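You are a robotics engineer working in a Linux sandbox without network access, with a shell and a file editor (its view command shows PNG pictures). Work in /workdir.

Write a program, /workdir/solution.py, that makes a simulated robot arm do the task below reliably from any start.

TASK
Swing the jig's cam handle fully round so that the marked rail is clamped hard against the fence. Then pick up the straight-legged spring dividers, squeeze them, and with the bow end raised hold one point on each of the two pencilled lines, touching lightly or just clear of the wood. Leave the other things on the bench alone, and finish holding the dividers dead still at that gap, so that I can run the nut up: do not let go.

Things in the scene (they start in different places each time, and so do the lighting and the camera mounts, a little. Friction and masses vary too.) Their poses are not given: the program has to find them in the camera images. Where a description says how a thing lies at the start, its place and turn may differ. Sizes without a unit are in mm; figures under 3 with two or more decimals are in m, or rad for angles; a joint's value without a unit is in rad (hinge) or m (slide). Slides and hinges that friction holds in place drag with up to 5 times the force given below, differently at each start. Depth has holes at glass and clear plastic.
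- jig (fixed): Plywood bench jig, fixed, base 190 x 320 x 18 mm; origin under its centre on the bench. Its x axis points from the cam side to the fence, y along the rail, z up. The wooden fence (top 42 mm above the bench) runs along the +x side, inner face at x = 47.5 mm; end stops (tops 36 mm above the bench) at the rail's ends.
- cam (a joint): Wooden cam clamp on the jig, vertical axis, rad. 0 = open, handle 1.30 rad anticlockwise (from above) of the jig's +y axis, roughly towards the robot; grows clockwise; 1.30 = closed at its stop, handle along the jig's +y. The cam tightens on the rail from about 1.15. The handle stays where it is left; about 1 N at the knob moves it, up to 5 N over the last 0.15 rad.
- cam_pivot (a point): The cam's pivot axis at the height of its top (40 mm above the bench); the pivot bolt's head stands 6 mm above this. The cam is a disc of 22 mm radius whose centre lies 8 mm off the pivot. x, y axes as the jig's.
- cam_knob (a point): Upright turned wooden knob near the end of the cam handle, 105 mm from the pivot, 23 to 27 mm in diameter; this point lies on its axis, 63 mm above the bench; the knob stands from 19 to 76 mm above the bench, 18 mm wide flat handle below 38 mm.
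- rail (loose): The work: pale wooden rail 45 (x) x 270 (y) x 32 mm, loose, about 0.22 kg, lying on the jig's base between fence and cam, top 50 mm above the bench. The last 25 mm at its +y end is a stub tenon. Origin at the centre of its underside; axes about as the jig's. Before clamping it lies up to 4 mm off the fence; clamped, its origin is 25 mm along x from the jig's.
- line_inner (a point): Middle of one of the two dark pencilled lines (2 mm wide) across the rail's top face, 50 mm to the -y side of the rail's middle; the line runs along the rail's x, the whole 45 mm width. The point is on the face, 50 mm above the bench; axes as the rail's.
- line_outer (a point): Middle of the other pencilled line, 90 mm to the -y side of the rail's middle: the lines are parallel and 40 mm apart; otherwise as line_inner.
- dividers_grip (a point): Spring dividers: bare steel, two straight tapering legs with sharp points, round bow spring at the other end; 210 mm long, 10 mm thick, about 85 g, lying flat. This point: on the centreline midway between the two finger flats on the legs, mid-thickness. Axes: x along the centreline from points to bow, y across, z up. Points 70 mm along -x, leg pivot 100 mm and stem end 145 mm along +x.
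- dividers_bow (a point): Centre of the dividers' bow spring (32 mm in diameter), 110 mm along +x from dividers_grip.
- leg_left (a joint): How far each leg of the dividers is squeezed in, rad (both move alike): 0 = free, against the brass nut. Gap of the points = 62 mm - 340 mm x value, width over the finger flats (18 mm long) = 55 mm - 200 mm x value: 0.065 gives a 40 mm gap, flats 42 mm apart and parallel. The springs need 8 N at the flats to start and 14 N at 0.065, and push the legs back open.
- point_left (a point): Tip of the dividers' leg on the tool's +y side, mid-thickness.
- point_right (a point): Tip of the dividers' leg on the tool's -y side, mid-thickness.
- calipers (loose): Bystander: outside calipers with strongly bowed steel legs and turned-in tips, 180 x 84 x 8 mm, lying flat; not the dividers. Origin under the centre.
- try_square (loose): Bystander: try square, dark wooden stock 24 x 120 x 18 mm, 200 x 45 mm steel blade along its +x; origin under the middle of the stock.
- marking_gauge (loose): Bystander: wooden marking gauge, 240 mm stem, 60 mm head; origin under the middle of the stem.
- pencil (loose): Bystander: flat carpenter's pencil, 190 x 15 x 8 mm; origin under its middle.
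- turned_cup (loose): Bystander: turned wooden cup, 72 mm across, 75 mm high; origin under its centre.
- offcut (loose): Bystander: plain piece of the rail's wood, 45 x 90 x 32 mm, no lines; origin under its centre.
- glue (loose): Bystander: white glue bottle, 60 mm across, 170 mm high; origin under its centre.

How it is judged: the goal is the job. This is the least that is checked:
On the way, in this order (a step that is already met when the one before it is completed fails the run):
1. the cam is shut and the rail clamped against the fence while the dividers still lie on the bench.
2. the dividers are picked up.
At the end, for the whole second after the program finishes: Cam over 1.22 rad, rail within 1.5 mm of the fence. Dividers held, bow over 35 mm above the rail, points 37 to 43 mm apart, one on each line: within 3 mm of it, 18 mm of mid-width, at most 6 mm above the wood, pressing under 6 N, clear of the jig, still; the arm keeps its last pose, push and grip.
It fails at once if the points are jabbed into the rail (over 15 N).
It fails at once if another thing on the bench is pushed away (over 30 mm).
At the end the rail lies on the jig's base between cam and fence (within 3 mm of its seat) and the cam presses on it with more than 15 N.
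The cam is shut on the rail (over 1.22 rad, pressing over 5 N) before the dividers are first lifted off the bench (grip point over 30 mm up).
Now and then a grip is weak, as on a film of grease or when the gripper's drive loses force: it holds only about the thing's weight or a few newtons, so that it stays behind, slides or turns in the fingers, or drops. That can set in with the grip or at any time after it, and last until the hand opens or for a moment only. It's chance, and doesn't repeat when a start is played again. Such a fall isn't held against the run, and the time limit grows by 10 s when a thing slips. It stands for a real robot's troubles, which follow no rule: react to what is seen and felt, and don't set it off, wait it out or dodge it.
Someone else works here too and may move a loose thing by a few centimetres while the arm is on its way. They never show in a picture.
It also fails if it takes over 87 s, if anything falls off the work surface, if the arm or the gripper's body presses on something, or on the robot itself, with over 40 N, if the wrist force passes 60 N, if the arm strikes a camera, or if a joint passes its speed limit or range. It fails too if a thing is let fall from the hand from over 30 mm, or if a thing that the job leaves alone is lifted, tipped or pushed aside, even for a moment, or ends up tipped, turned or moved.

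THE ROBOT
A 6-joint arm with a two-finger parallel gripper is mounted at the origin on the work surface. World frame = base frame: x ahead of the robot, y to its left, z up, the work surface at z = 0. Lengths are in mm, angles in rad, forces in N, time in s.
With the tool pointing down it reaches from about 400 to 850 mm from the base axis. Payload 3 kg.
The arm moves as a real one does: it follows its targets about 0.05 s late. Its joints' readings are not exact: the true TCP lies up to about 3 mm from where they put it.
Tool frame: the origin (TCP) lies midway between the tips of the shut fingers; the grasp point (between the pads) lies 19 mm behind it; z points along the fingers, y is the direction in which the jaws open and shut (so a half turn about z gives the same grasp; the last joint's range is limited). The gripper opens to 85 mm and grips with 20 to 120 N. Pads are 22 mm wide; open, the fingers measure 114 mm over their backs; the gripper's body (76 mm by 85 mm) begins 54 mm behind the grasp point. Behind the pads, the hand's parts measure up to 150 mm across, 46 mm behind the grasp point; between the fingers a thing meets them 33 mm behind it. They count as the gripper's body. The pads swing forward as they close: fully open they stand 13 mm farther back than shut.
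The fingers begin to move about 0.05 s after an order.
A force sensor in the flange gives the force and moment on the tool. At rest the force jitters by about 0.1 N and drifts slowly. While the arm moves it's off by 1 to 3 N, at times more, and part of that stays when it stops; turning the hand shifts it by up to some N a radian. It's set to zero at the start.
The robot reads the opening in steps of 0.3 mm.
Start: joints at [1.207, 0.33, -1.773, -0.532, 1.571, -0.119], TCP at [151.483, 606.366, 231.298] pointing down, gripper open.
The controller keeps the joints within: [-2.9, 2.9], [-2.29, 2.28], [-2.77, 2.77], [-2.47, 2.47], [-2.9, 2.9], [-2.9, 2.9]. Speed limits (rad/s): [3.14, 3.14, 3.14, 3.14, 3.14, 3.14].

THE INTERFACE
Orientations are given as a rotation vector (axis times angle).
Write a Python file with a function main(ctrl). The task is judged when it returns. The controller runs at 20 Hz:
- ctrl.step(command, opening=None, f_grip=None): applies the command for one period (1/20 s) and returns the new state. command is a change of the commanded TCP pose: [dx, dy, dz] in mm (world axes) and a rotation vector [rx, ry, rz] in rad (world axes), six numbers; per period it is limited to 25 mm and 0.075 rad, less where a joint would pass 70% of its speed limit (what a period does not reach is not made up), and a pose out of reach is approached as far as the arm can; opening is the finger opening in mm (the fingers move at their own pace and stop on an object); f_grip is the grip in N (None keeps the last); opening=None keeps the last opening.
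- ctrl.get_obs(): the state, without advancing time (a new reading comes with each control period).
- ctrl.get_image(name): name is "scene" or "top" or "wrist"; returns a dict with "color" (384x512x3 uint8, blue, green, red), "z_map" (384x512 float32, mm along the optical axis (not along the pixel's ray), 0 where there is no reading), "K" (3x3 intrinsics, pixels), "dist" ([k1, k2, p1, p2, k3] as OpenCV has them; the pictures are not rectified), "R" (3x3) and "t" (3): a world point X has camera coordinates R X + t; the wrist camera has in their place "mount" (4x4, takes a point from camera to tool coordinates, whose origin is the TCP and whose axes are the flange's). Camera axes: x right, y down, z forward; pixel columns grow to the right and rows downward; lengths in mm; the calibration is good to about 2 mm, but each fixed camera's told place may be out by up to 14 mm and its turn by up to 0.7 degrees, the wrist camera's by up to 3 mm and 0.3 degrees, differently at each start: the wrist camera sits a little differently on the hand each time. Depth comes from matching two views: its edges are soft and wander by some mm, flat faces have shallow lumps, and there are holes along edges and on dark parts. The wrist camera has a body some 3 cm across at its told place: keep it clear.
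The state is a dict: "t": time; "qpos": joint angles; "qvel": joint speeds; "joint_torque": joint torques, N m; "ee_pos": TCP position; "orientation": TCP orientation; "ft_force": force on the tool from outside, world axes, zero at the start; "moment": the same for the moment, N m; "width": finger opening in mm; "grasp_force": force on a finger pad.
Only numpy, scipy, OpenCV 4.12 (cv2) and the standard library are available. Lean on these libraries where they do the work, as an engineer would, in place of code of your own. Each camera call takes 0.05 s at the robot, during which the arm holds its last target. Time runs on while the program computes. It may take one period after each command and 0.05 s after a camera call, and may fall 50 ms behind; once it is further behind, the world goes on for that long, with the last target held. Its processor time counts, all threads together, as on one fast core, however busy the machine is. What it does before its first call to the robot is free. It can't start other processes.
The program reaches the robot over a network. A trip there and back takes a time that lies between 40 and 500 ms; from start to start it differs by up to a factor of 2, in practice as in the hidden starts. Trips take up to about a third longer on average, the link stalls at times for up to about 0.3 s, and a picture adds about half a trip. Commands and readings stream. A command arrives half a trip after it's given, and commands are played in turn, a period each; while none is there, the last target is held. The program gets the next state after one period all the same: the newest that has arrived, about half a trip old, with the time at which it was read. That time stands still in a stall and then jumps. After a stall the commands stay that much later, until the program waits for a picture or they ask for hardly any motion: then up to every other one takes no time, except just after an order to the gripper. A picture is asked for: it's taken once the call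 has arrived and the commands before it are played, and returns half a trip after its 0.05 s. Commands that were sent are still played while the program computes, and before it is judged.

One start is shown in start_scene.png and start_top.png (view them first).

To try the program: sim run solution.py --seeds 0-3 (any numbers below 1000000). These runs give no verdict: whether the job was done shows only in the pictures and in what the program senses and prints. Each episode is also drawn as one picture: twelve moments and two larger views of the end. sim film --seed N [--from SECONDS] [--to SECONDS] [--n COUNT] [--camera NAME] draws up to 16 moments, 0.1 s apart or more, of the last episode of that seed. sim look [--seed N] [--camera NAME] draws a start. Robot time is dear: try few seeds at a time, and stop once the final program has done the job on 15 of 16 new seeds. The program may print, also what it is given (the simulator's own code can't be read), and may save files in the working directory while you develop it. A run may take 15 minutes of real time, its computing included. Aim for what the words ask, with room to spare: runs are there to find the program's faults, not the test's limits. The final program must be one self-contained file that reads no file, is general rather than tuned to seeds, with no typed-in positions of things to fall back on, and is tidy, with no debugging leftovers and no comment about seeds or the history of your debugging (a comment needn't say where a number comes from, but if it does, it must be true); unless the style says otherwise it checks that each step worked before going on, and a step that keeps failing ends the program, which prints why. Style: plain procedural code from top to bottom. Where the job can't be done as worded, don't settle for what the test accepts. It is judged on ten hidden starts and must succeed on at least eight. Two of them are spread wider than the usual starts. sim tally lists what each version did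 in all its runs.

View /workdir/start_scene.png

View /workdir/start_top.png

```bash
cd /workdir; ls -la; sim --help; sim run --help; sim film --help; sim look --help; nproc; python3 -V
```

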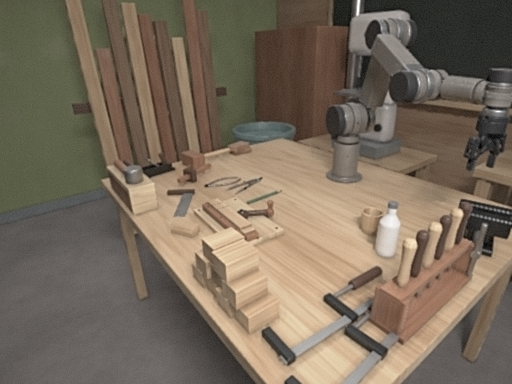

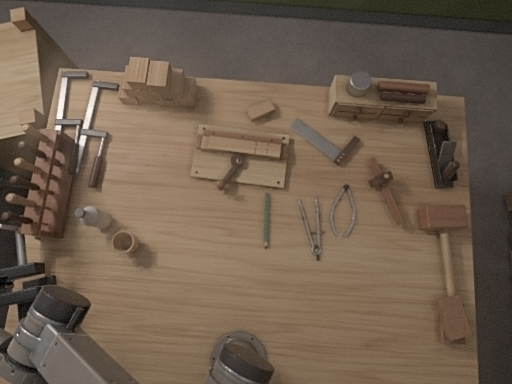

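```text
total 568
drwxr-xr-x  3 agent agent   4096 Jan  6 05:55 .
drwxr-xr-x 23 root  root    4096 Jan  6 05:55 ..
drwxr-xr-x  2 agent agent   4096 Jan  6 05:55 pics
-rw-r--r--  1 agent agent 297092 Jan  1  1970 start_scene.png
-rw-r--r--  1 agent agent 268029 Jan  1  1970 start_top.png
usage: sim [-h] {run,look,film,tally} ...

positional arguments:
  {run,look,film,tally}

options:
  -h, --help            show this help message and exit
usage: sim run [-h] [--seeds SEEDS] [--film] program

positional arguments:
  program

options:
  -h, --help     show this help message and exit
  --seeds SEEDS
  --film
usage: sim film [-h] [--seed SEED] [--from START] [--to STOP] [--n N]
                [--camera CAMERA]

options:
  -h, --help       show this help message and exit
  --seed SEED
  --from START
  --to STOP
  --n N
  --camera CAMERA
usage: sim look [-h] [--seed SEED] [--camera CAMERA]

options:
  -h, --help       show this help message and exit
  --seed SEED
  --camera CAMERA
4
Python 3.13.15
```

```bash
cd /workdir; for s in 0 1 2 3; do sim look --seed $s --camera top; done; ls pics; sim tally; python3 -c "import cv2, scipy, numpy; print(cv2.__version__, scipy.__version__, numpy.__version__)"; pip list 2>/dev/null
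```

```text
picture: /workdir/pics/look_1.png
picture: /workdir/pics/look_2.png
picture: /workdir/pics/look_3.png
picture: /workdir/pics/look_4.png
look_1.png
look_2.png
look_3.png
look_4.png
no runs yet
4.12.0 1.16.1 2.3.5
```

```bash
cd /workdir; for s in 4 5 6 7 8 9 10 11; do sim look --seed $s --camera top; done; python3 -c "
import cv2,numpy as np
ims=[cv2.imread(f'pics/look_{i}.png') for i in range(1,13)]
print(ims[0].shape)
ims=[cv2.resize(i,(512,384)) for i in ims]
cv2.imwrite('m.png',np.vstack([np.hstack(ims[i*3:i*3+3]) for i in range(4)]))"
```

View /workdir/m.png

```text
picture: /workdir/pics/look_5.png
picture: /workdir/pics/look_6.png
picture: /workdir/pics/look_7.png
picture: /workdir/pics/look_8.png
picture: /workdir/pics/look_9.png
picture: /workdir/pics/look_10.png
picture: /workdir/pics/look_11.png
picture: /workdir/pics/look_12.png
(384, 512, 3)
```

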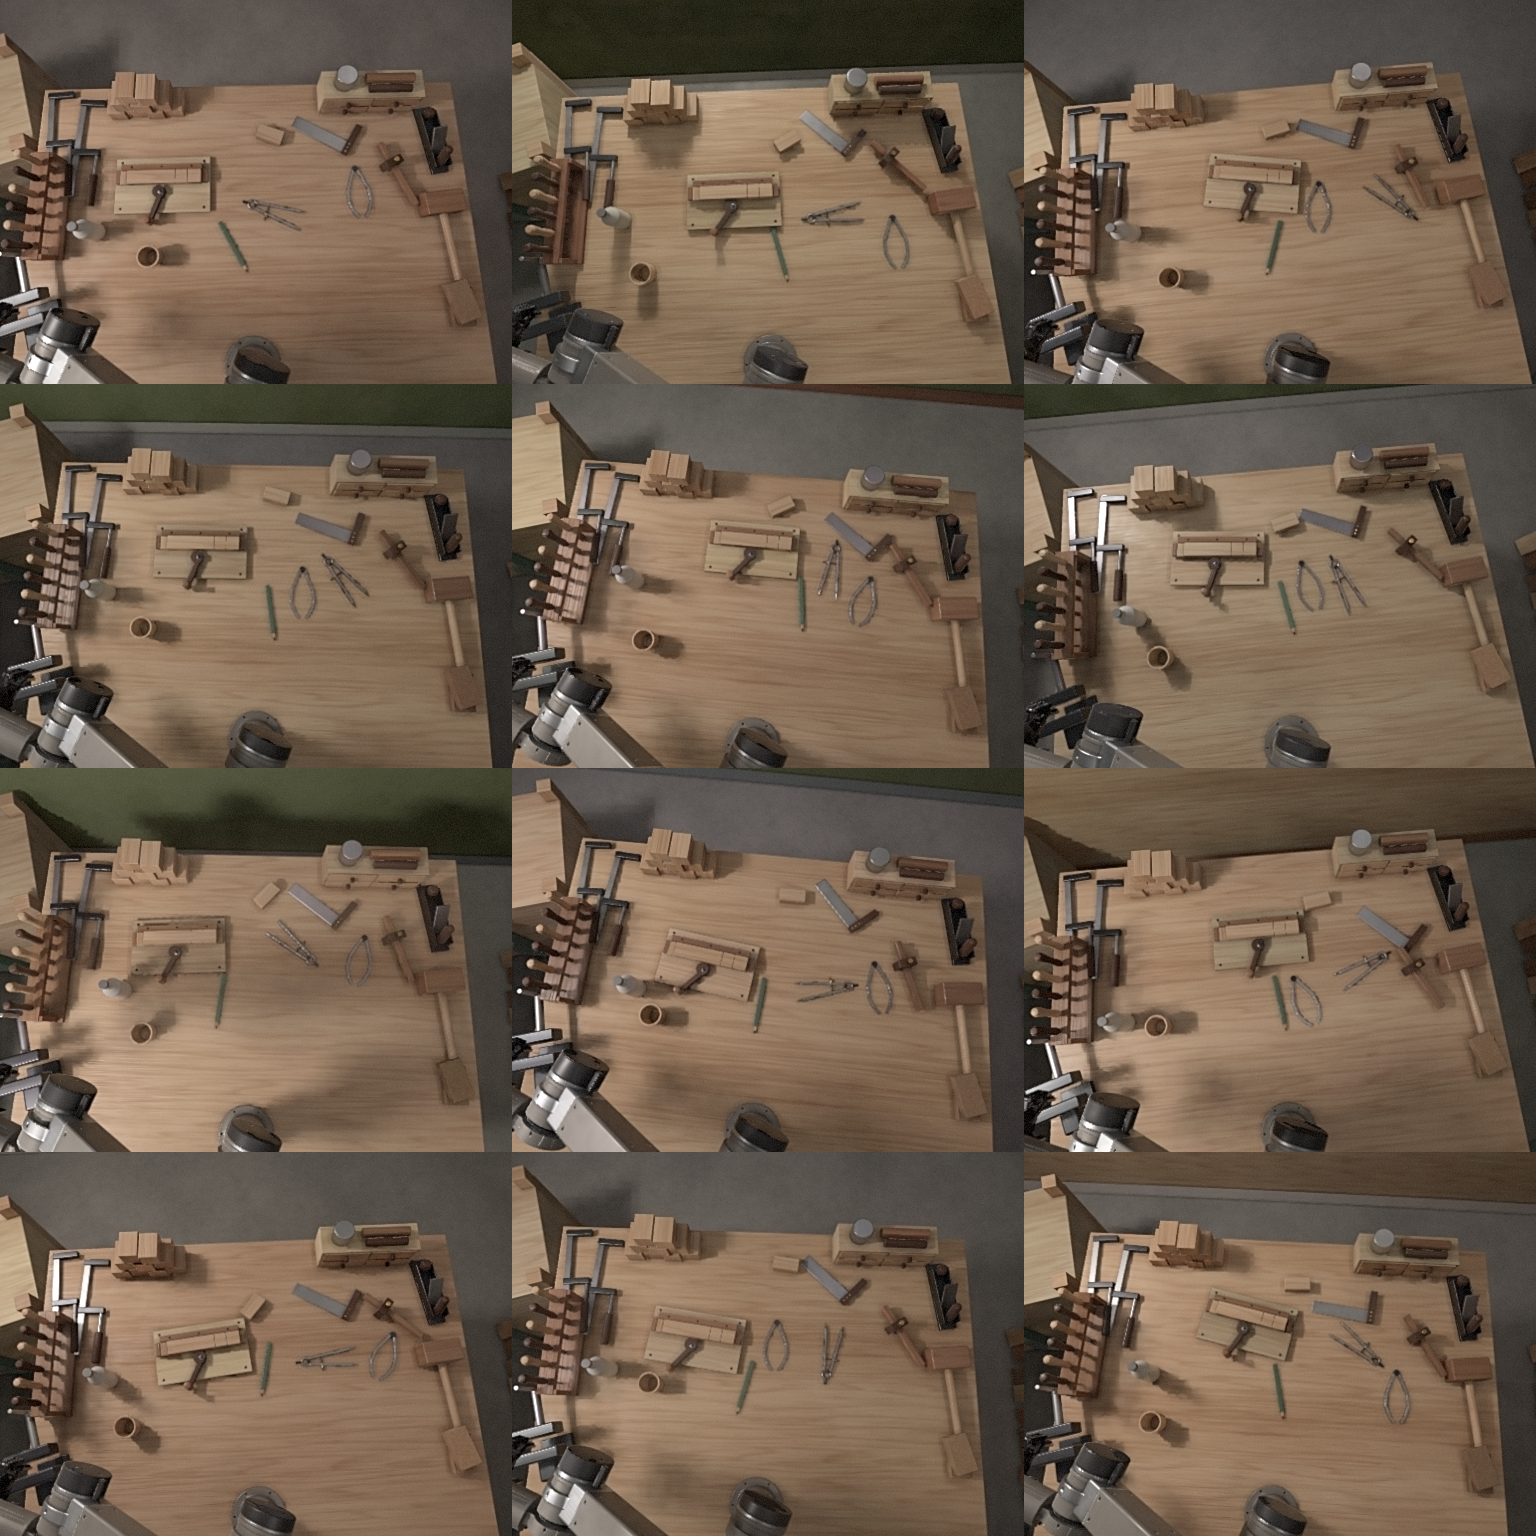

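```bash
mkdir -p /workdir/dev /workdir/data; cd /workdir; cat > dev/probe.py <<'E'
import numpy as np, pickle, time, os
from scipy.spatial.transform import Rotation as Rot
def main(ctrl):
    log=[];imgs=[]
    s=ctrl.get_obs(); print(s)
    P=np.array(s['ee_pos'],float); R=Rot.from_rotvec(s['orientation']); print(R.as_matrix())
    def snap(n):
        t=ctrl.get_obs()['t']; im=ctrl.get_image(n); o=ctrl.get_obs(); imgs.append((n,im,o)); print(n,t,o['t'])
    def go(p,r,T):
        nonlocal P,R
        p=np.array(p,float); n=int(T*20); dv=(r*R.inv()).as_rotvec(); d=p-P
        u=np.linspace(0,1,n+1); u=np.diff(u*u*(3-2*u))
        for k in u:
            o=ctrl.step(np.r_[d*k,dv*k]); P=P+d*k; log.append((P.copy(),o))
        P=p;R=r
        for i in range(12):
            o=ctrl.step(np.zeros(6)); log.append((P.copy(),o))
        print(p,o['ee_pos'],np.round(o['qpos'],2),np.round(o['ft_force'],2))
    snap('top');snap('scene');snap('wrist')
    print(imgs[-1][1]['mount'],imgs[-1][1]['K'],imgs[-1][1]['dist'])
    R0=R
    go([200,560,330],R0,1)
    Rz=lambda a:Rot.from_rotvec([0,0,a])
    go([480,150,300],Rz(-1.326)*R0,2.5); snap('wrist')
    go([520,100,200],Rz(-1.326)*R0,1.); snap('wrist')
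    go([520,-200,250],Rz(-1.326)*R0,1.5); snap('wrist')
    go([520,-200,150],Rz(-1.326)*R0,1); snap('wrist')
    go([560,-200,200],Rot.from_rotvec([0,-.4,0])*Rz(-0.3)*R0,1.5); snap('wrist')
    go([560,-200,200],Rot.from_rotvec([.4,0,0])*Rz(-2)*R0,2.5); snap('wrist')
    pickle.dump((log,imgs),open('data/probe_%d.pkl'%(time.time()*1000%1e8),'wb'))
E
sim run dev/probe.py --seeds 0; ls data pics
```

```text
seed 0: ran (18.42 s)
  peaks (forces smoothed over 0.04 s; joint_speed as a share of its limit): {'wrist_N': 1.58, 'joint_speed': 0.33}
  printed:
    {'t': 0.0, 'qpos': array([ 1.20698104,  0.33038387, -1.77327742, -0.53167089,  1.57079999,
           -0.1190048 ]), 'qvel': array([ 0.00154319, -0.00087769, -0.00310713, -0.00131729, -0.00238485,
           -0.00038002]), 'joint_torque': array([ 7.08900188e-03, -3.75153941e+01,  2.80467464e+01, -5.64271303e+00,
           -4.55481594e-04,  2.96987399e-03]), 'ee_pos': array([151.40871626, 606.13702257, 230.73107482]), 'orientation': array([ 2.47557291e+00,  1.93320399e+00, -1.60755916e-03]), 'ft_force': array([0., 0., 0.]), 'moment': array([-3.86736481e-05, -5.44150584e-04,  3.29162347e-04]), 'grasp_force': 0.0, 'width': 85.488}
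    [[ 2.42372219e-01  9.70183243e-01 -4.28322092e-04]
     [ 9.70182613e-01 -2.42372553e-01 -1.11461316e-03]
     [-1.18519252e-03 -1.45399383e-04 -9.99999287e-01]]
    top 0.0 0.1333
    scene 0.1333 0.375
    wrist 0.375 0.5583
    [[-1.20766014e-03 -9.58934641e-01 -2.83624567e-01  7.14238596e+01]
     [ 9.99999108e-01 -1.31988053e-03  2.04566565e-04 -2.12168325e+01]
     [-5.70516511e-04 -2.83624067e-01  9.58935380e-01 -1.43105391e+02]
     [ 0.00000000e+00  0.00000000e+00  0.00000000e+00  1.00000000e+00]] [[399.04376944   0.         251.51058294]
     [  0.         399.04376944 193.37887746]
     [  0.           0.           1.        ]] [-0.09530953  0.          0.          0.          0.        ]
    [200. 560. 330.] [200.02353556 560.23070244 330.41469593] [ 1.1   0.15 -1.67 -0.24  1.57 -0.22] [-0.22  1.03 -1.56]
    [480. 150. 300.] [480.11361437 149.85498556 300.52233304] [ 0.15 -0.08 -2.01 -0.35  1.57  0.16] [ 3.38 -4.76 -0.35]
    wrist 5.2667 5.4833
    [520. 100. 200.] [520.25685358 100.28168792 200.54735485] [ 0.05  0.15 -2.13 -0.71  1.57  0.05] [ 3.73 -4.01 -0.37]
    wrist 7.0833 7.3083
    [ 520. -200.  250.] [ 519.83896961 -200.13050267  250.51299276] [-0.5   0.13 -1.96 -0.52  1.57 -0.5 ] [ 3.26 -4.7   0.02]
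    wrist 9.4083 9.6417
    [ 520. -200.  150.] [ 519.954072   -200.19282782  150.40858602] [-0.5   0.33 -2.11 -0.87  1.57 -0.5 ] [ 3.74 -4.42 -0.39]
    wrist 11.2333 11.4417
    [ 560. -200.  200.] [ 560.11696929 -199.64930519  200.65184132] [-0.55  0.4  -2.25 -1.43  1.77 -1.54] [0.08 0.34 0.68]
    wrist 13.55 13.7583
    [ 560. -200.  200.] [ 560.0063495  -199.73283808  200.48630694] [-0.59  0.35 -1.73 -0.27  1.9   0.04] [ 3.07 -6.77 -2.24]
    wrist 16.8667 17.075
seed 0 drawn, picture: /workdir/pics/film_1_0.png
1 run
data:
probe_15036462.pkl

pics:
film_1_0.png
look_1.png
look_10.png
look_11.png
look_12.png
look_2.png
look_3.png
look_4.png
look_5.png
look_6.png
look_7.png
look_8.png
look_9.png
```

```bash
cd /workdir; cat > dev/v.py <<'E'
import pickle,sys,cv2,numpy as np
log,imgs=pickle.load(open(sys.argv[1],'rb'))
rows=[]
for n,im,o in imgs:
    z=im['z_map']; lo,hi=np.percentile(z[z>0],[1,99])
    d=cv2.applyColorMap(np.clip((z-lo)/(hi-lo)*255,0,255).astype(np.uint8),cv2.COLORMAP_JET); d[z==0]=0
    rows.append(np.hstack([im['color'],d])); print(n,lo,hi)
    if n!='wrist': print(im['K'],im['dist'],-im['R'].T@im['t'])
rows=rows[:1]+rows[2:]
cv2.imwrite('m.png',np.vstack([np.hstack(rows[i:i+2]) for i in range(0,8,2)]))
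E
python3 dev/v.py data/probe_*.pkl
```

View /workdir/m.png

View /workdir/pics/film_1_0.png

```text
top 618.3062951660156 2266.1887695312503
[[353.34934532   0.         255.16407299]
 [  0.         353.34934532 189.08425119]
 [  0.           0.           1.        ]] [-0.01537141  0.          0.          0.          0.        ] [ 298.7342519   -14.18443144 1184.31717917]
scene 627.5557153320312 3690.5551464843747
[[319.94099077   0.         256.44042474]
 [  0.         319.94099077 195.62330263]
 [  0.           0.           1.        ]] [-0.04814426  0.          0.          0.          0.        ] [1189.2462191   912.69385888  593.87969455]
wrist 80.93263442993164 1035.838575439453
wrist 81.88341751098633 534.927607421875
wrist 81.81214080810547 412.93768188476565
wrist 82.1765200805664 473.9352520751953
wrist 82.1187833404541 352.5515753173828
wrist 81.46571952819824 477.36607086181635
wrist 82.31725067138672 609.5590014648438
```

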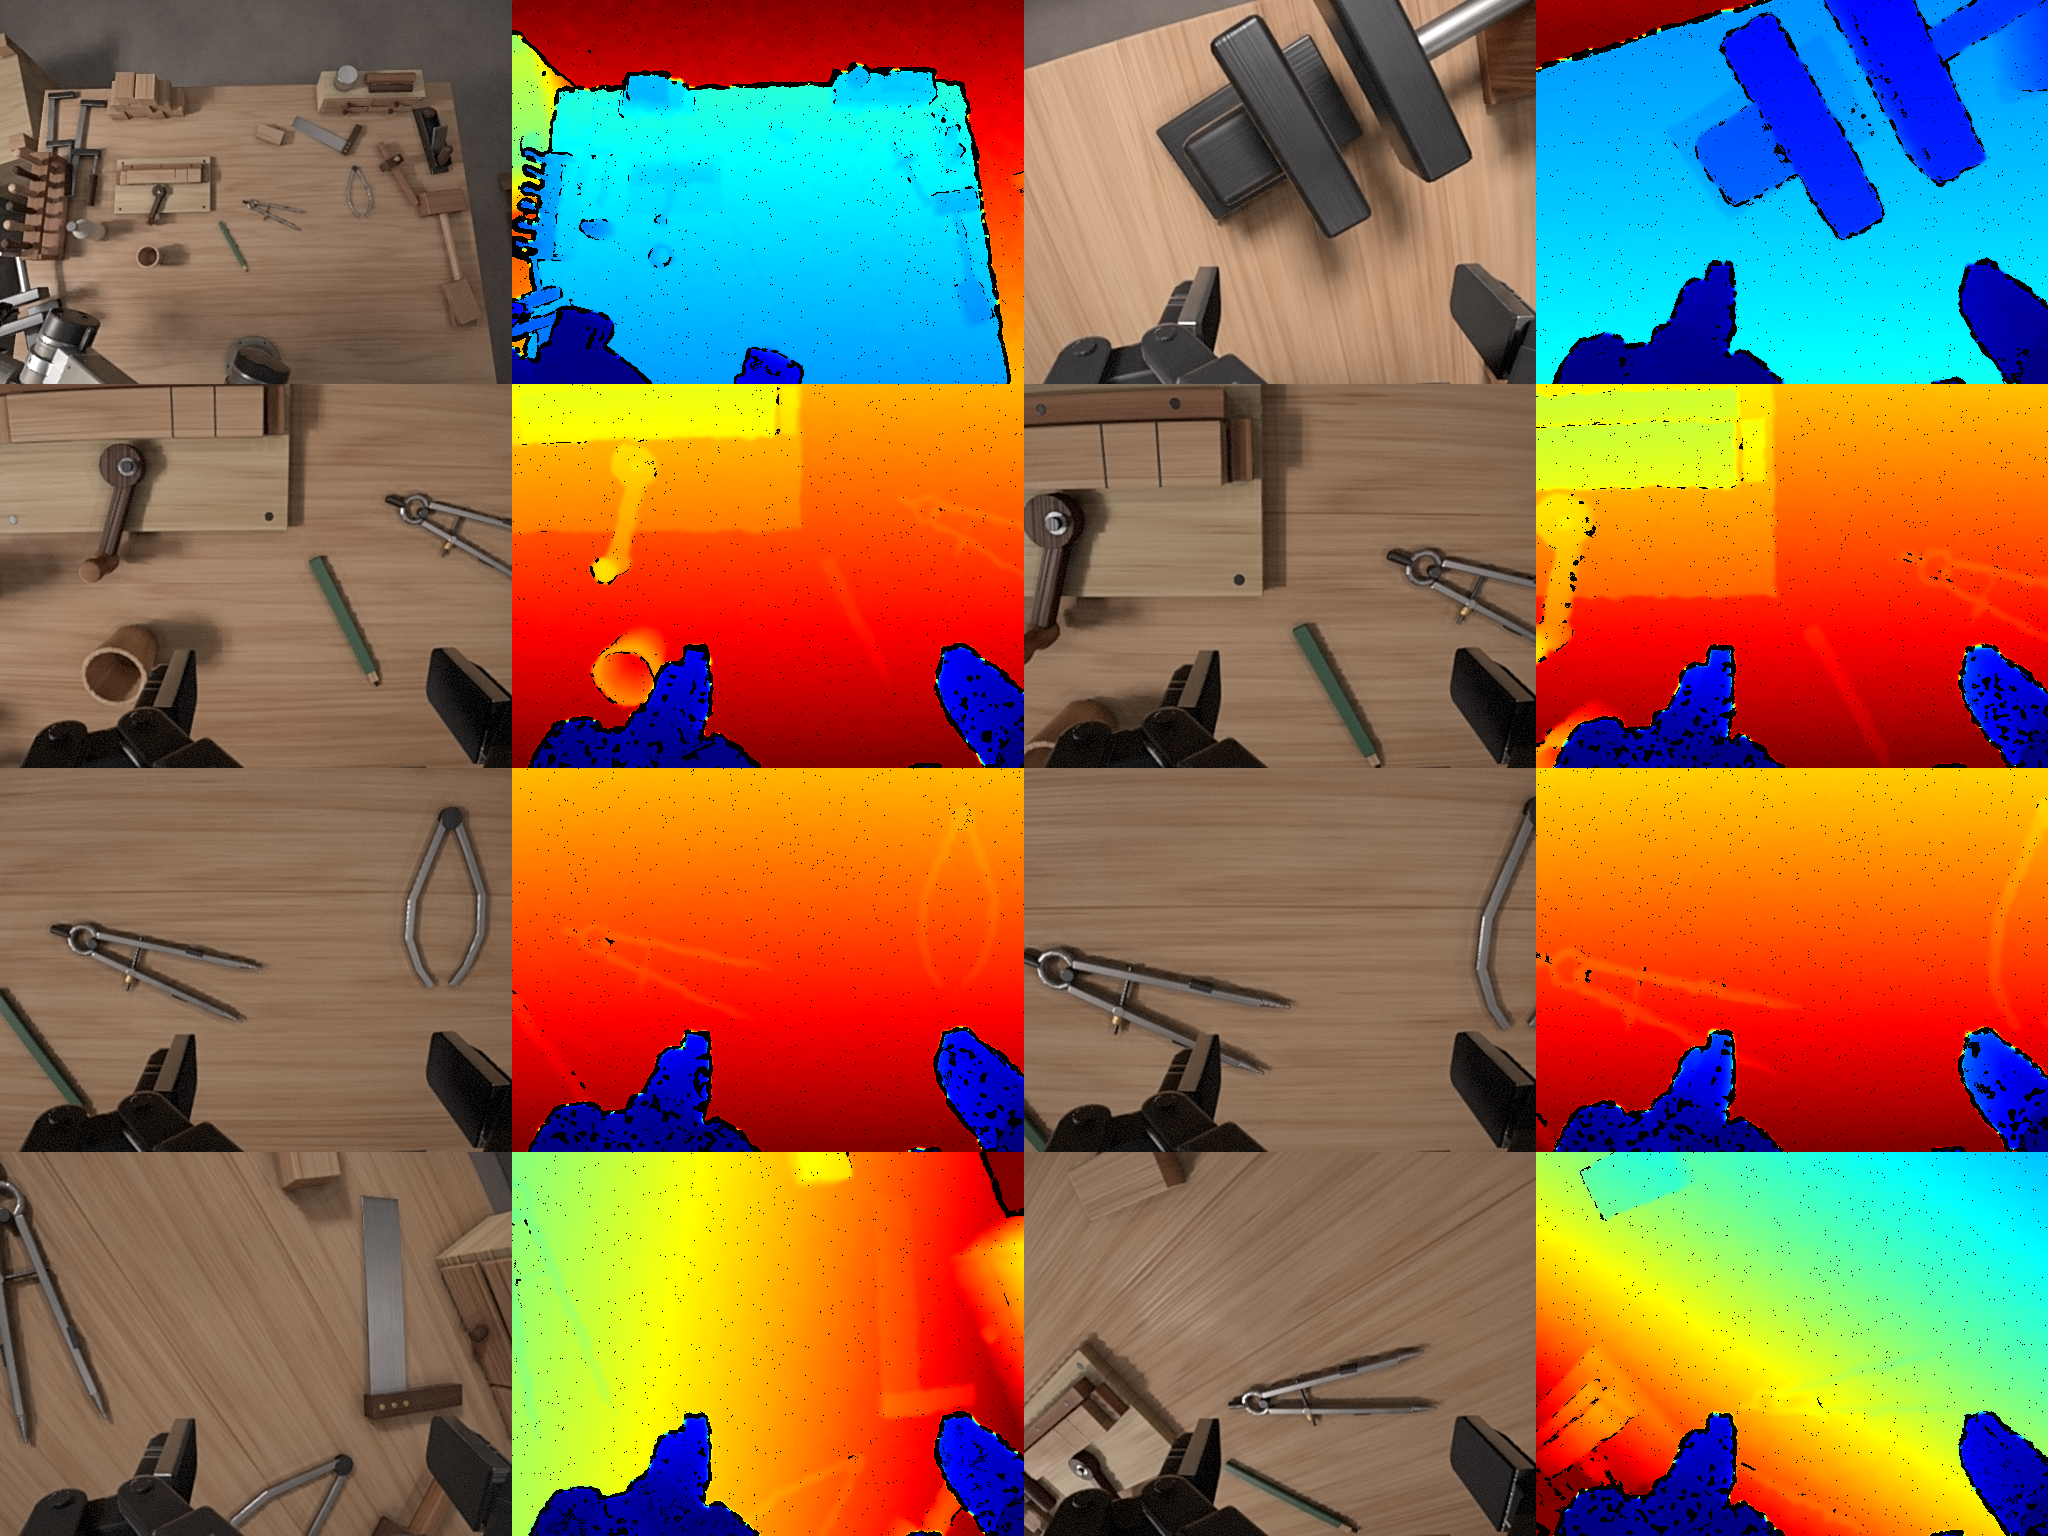

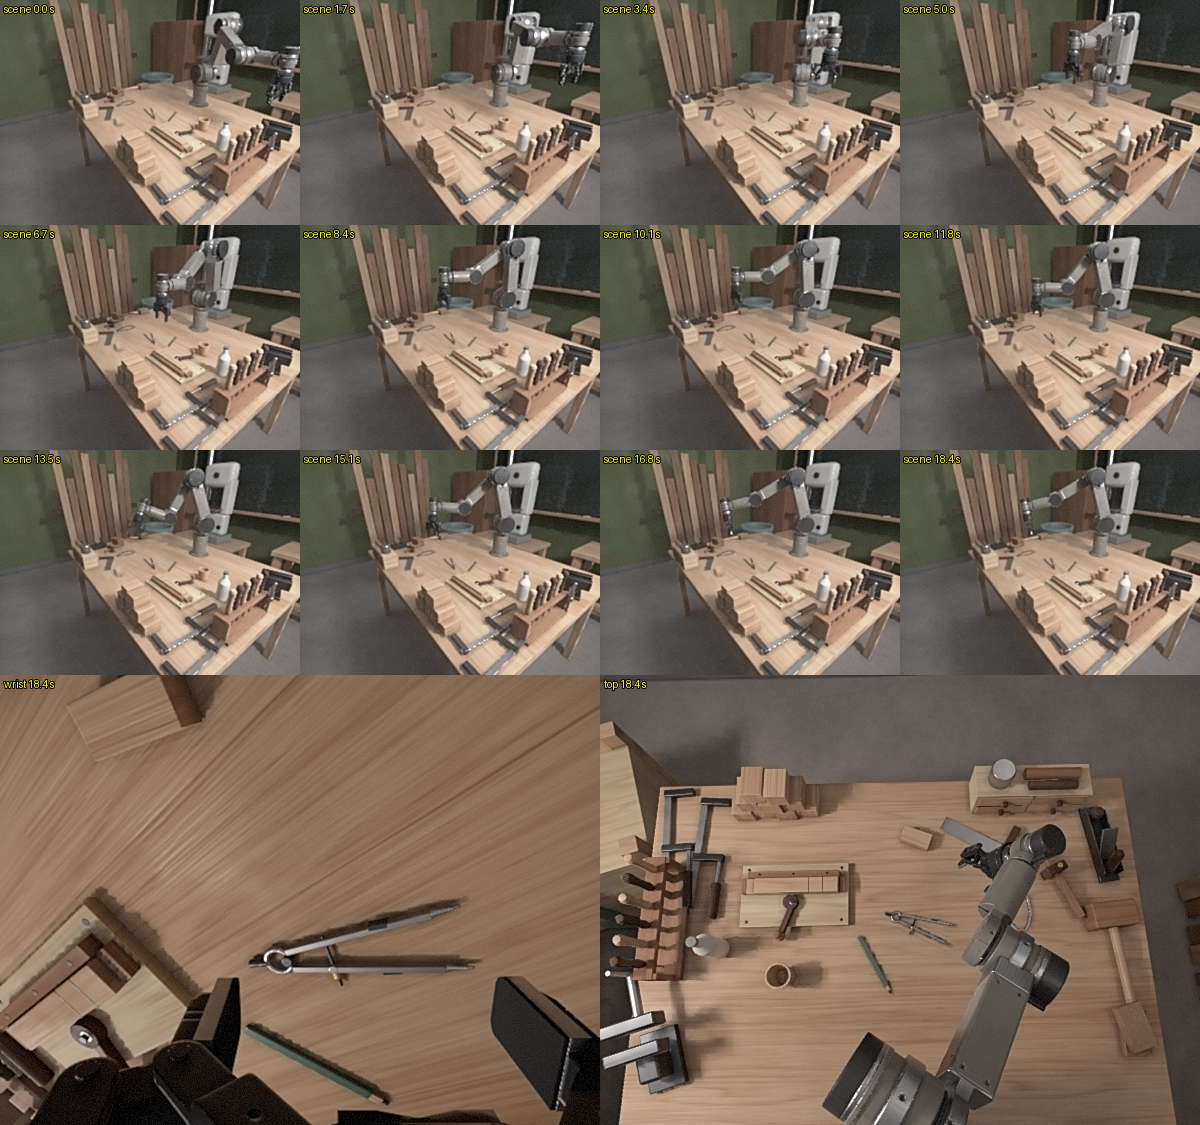

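```bash
cd /workdir; cat > dev/a.py <<'E'
import pickle,glob,cv2,numpy as np
from scipy.spatial.transform import Rotation as Rot
from scipy.optimize import least_squares
log,imgs=pickle.load(open(glob.glob('data/probe_*')[0],'rb'))
def cam(im,o):
    if 'mount' in im:
        Rt=Rot.from_rotvec(o['orientation']).as_matrix(); M=im['mount']
        return Rt@M[:3,:3], o['ee_pos']+Rt@M[:3,3]
    return im['R'].T,-im['R'].T@im['t']
def cloud(im,o):
    R,c=cam(im,o); u,v=np.meshgrid(np.arange(512.),np.arange(384.))
    n=cv2.undistortPoints(np.dstack([u,v]).reshape(-1,1,2),im['K'],np.array(im['dist'])).reshape(384,512,2)
    return (np.dstack([n,np.ones((384,512))])*im['z_map'][...,None])@R.T+c
def proj(im,o,X):
    R,c=cam(im,o); p=(X-c)@R; n=p[...,:2]/p[...,2:]; n=n*(1+im['dist'][0]*(n**2).sum(-1,keepdims=True)); return (n*im['K'][0,0]+im['K'][:2,2]).astype(np.float32)
rows=[]
for n,im,o in imgs:
    X=cloud(im,o); ok=(im['z_map']>0)&(abs(X[...,2])<25)
    for th in (8,4,3):
        A=np.c_[X[ok][:,:2]-[550,0],np.ones(ok.sum())]; p=np.linalg.lstsq(A,X[ok][:,2],rcond=None)[0]
        h=X[...,2]-(X[...,:2]-[550,0])@p[:2]-p[2]; ok=(im['z_map']>0)&(abs(h)<th)
    print(n,p,h[ok].std())
    d=cv2.applyColorMap(np.clip((h+5)/(65 if len(rows)<5 else 20)*255,0,255).astype(np.uint8),cv2.COLORMAP_TURBO); d[im['z_map']==0]=0
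    rows.append(d)
cv2.imwrite('m.png',np.vstack([np.hstack([rows[i] for i in r]) for r in ((0,3,4),(5,6,8))]))
out=[]
for k in (5,6,8):
    n,im,o=imgs[k]
    x,y=np.meshgrid(np.arange(620,470,-.25),np.arange(20,-260,-.25),indexing='ij')
    uv=proj(im,o,np.dstack([x,y,0*x+7]))
    out.append(cv2.remap(im['color'],uv,None,cv2.INTER_CUBIC))
cv2.imwrite('m2.png',np.vstack(out))
q=np.array([o['qpos'] for _,o in log]);P=np.array([o['ee_pos'] for _,o in log]);RR=Rot.from_rotvec([o['orientation'] for _,o in log])
C=np.array([p for p,_ in log]); t=np.array([o['t'] for _,o in log])
for i in list(range(0,34))+list(range(60,96,2)): print(round(t[i],3),np.round(C[i],1),np.round(P[i]-C[i],1),np.round(log[i][1]['ft_force'],2))
def fk(q,a):
    d1,a2,a3,d4,d5,d6=a
    r=a2*np.sin(q[:,1])+a3*np.sin(q[:,1]-q[:,2])+d5*np.sin(q[:,1]-q[:,2]+q[:,3])
    z=d1+a2*np.cos(q[:,1])+a3*np.cos(q[:,1]-q[:,2])+d5*np.cos(q[:,1]-q[:,2]+q[:,3])
    return np.c_[r*np.cos(q[:,0])-d4*np.sin(q[:,0]),r*np.sin(q[:,0])+d4*np.cos(q[:,0]),z]+d6*RR.as_matrix()[:,:,2]
r=least_squares(lambda a:(fk(q,a)-P).ravel(),[100,400,400,100,100,250]);print(r.x,abs(r.fun).max())
E
python3 dev/a.py
```

View /workdir/m.png

View /workdir/m2.png

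```text
top [-0.00234028  0.0027705  -2.06378667] 1.633565288923379
scene [-6.14716890e-03  6.56595940e-03  6.94807616e+00] 1.5863526071718992
wrist [-0.00222577  0.00147228  0.79503955] 0.849352838112823
wrist [1.02160654e-03 3.19648272e-03 2.15423473e+00] 0.9528851596273821
wrist [1.54726619e-04 3.32734810e-03 2.11229475e+00] 0.8353333112380734
wrist [-2.43897087e-06  2.26388620e-03  2.99049795e+00] 0.8891717977767322
wrist [-3.14651498e-04  2.30056085e-03  2.85381832e+00] 0.7771872300752645
wrist [-2.28152515e-03 -8.33641993e-04  2.15118234e+00] 0.8837650633330653
wrist [1.73024782e-03 2.71898357e-03 2.97981628e+00] 0.9182409752585745
0.6 [151.8 605.8 231.5] [-0.4  0.3 -0.7] [-0.02 -0.23  0.05]
0.658 [152.8 604.8 233.5] [-1.4  1.3 -2.8] [-0.16 -0.09  0.  ]
0.7 [154.4 603.3 236.8] [-3.   2.8 -6. ] [-0.22 -0.13  0.04]
0.717 [156.5 601.3 241.1] [ -5.1   4.8 -10.3] [-0.    0.02  0.07]
0.8 [159.  598.9 246.2] [ -7.7   6.6 -14.7] [-0.72  1.19 -0.72]
0.867 [161.9 596.2 252.2] [ -9.5   7.  -17.4] [-0.94 -0.1  -1.83]
0.917 [165.1 593.1 258.7] [-10.8   8.7 -19.8] [-0.62  0.36 -1.76]
0.958 [168.5 589.9 265.7] [-12.3  10.3 -22.9] [-1.23  0.47 -1.7 ]
1.017 [172.1 586.5 272.9] [-12.3  10.6 -23.2] [ 0.06  0.45 -1.06]
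1.067 [175.7 583.1 280.4] [-12.6  11.2 -23.9] [-0.59  1.1  -0.57]
1.1 [179.3 579.6 287.8] [-14.   12.6 -26.6] [-0.28  0.5  -1.12]
1.158 [182.9 576.2 295.1] [-13.4  12.1 -25.5] [-0.33  0.14 -0.24]
1.208 [186.3 573.  302. ] [-13.1  11.9 -25. ] [ 0.47  0.9  -0.96]
1.258 [189.5 570.  308.6] [-12.6  11.6 -24.1] [-0.44  0.33 -0.1 ]
1.3 [192.4 567.2 314.5] [-12.5  11.5 -23.8] [-1.55  0.28 -0.57]
1.367 [194.9 564.8 319.7] [-10.4   9.5 -19.5] [-0.65  2.13 -1.3 ]
1.4 [197.  562.8 324. ] [-10.3   9.5 -19.3] [-0.28  2.06 -1.06]
1.442 [198.6 561.3 327.2] [ -9.3   8.5 -17.2] [ 0.21 -0.53 -0.28]
1.508 [199.6 560.3 329.3] [ -6.6   6.  -11.7] [ 0.55  0.59 -0.62]
1.55 [200. 560. 330.] [-5.   4.5 -8.4] [-0.48  0.7  -0.55]
1.617 [200. 560. 330.] [-2.4  2.2 -3.4] [0.2  0.09 0.25]
1.658 [200. 560. 330.] [-1.3  1.2 -1.2] [ 0.55  0.77 -0.54]
1.708 [200. 560. 330.] [-0.5  0.6  0.2] [-0.46  0.25 -0.27]
1.767 [200. 560. 330.] [-0.3  0.3  0.4] [-0.22  0.62 -1.52]
1.808 [200. 560. 330.] [-0.2  0.3  0.4] [-0.15  0.66 -1.2 ]
1.858 [200. 560. 330.] [-0.2  0.3  0.4] [-0.34  0.19 -1.26]
1.917 [200. 560. 330.] [-0.1  0.3  0.4] [ 0.02  0.47 -1.16]
1.95 [200. 560. 330.] [-0.1  0.3  0.4] [ 0.22  0.78 -1.14]
2.017 [200. 560. 330.] [-0.   0.3  0.4] [-0.1   0.84 -1.14]
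2.058 [200. 560. 330.] [-0.   0.2  0.4] [ 0.03  0.93 -1.36]
2.117 [200. 560. 330.] [0.  0.2 0.4] [-0.19  0.87 -1.41]
2.158 [200. 560. 330.] [0.  0.2 0.4] [-0.22  1.03 -1.56]
2.217 [200.3 559.5 330. ] [-0.3  0.7  0.5] [-0.21  0.91 -1.6 ]
2.258 [201.3 558.1 329.9] [-1.3  2.1  0.6] [-0.11  0.9  -1.64]
3.608 [373.3 306.2 311.4] [-28.2  41.1   4. ] [ 2.38 -1.16 -2.88]
3.717 [389.4 282.6 309.7] [-26.2  38.2   3.8] [ 2.35 -2.47 -1.08]
3.808 [404.9 260.  308. ] [-26.7  38.8   3.9] [ 3.87 -2.85 -1.24]
3.917 [419.5 238.6 306.5] [-24.1  34.9   3.6] [ 3.64 -1.96 -1.83]
3.992 [433.1 218.7 305. ] [-26.3  38.    4.8] [ 2.86 -1.64  0.76]
4.108 [445.3 200.8 303.7] [-22.1  31.2   6.7] [ 4.57 -3.88  1.02]
4.217 [456.  185.1 302.6] [-19.9  25.8   4.8] [ 4.74 -4.7   0.94]
4.308 [465.1 171.9 301.6] [-19.7  22.9   2.1] [ 3.73 -4.   -1.72]
4.417 [472.2 161.5 300.8] [-16.   17.2   1.4] [ 3.15 -3.34 -0.15]
4.517 [477.1 154.3 300.3] [-12.   12.5   1.4] [ 3.72 -4.4  -0.64]
4.617 [479.7 150.5 300. ] [-7.1  7.3  1.2] [ 3.16 -4.84 -0.36]
4.708 [480. 150. 300.] [-2.9  2.4  0.7] [ 4.08 -5.01  0.68]
4.817 [480. 150. 300.] [-0.6 -0.2  0.4] [ 3.77 -4.7  -0.72]
4.917 [480. 150. 300.] [-0.2 -0.2  0.4] [ 3.77 -4.15 -0.43]
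5.0 [480. 150. 300.] [-0.1 -0.2  0.5] [ 3.25 -4.31 -0.69]
5.117 [480. 150. 300.] [ 0.  -0.2  0.5] [ 3.2  -4.48 -0.58]
5.208 [480. 150. 300.] [ 0.1 -0.2  0.5] [ 3.17 -4.65 -0.62]
5.533 [480.3 149.6 299.3] [-0.1  0.2  1.3] [ 3.29 -4.75 -0.77]
[275.52 361.9  314.84  74.19 232.02 226.9 ] 3.410605131648481e-13
```

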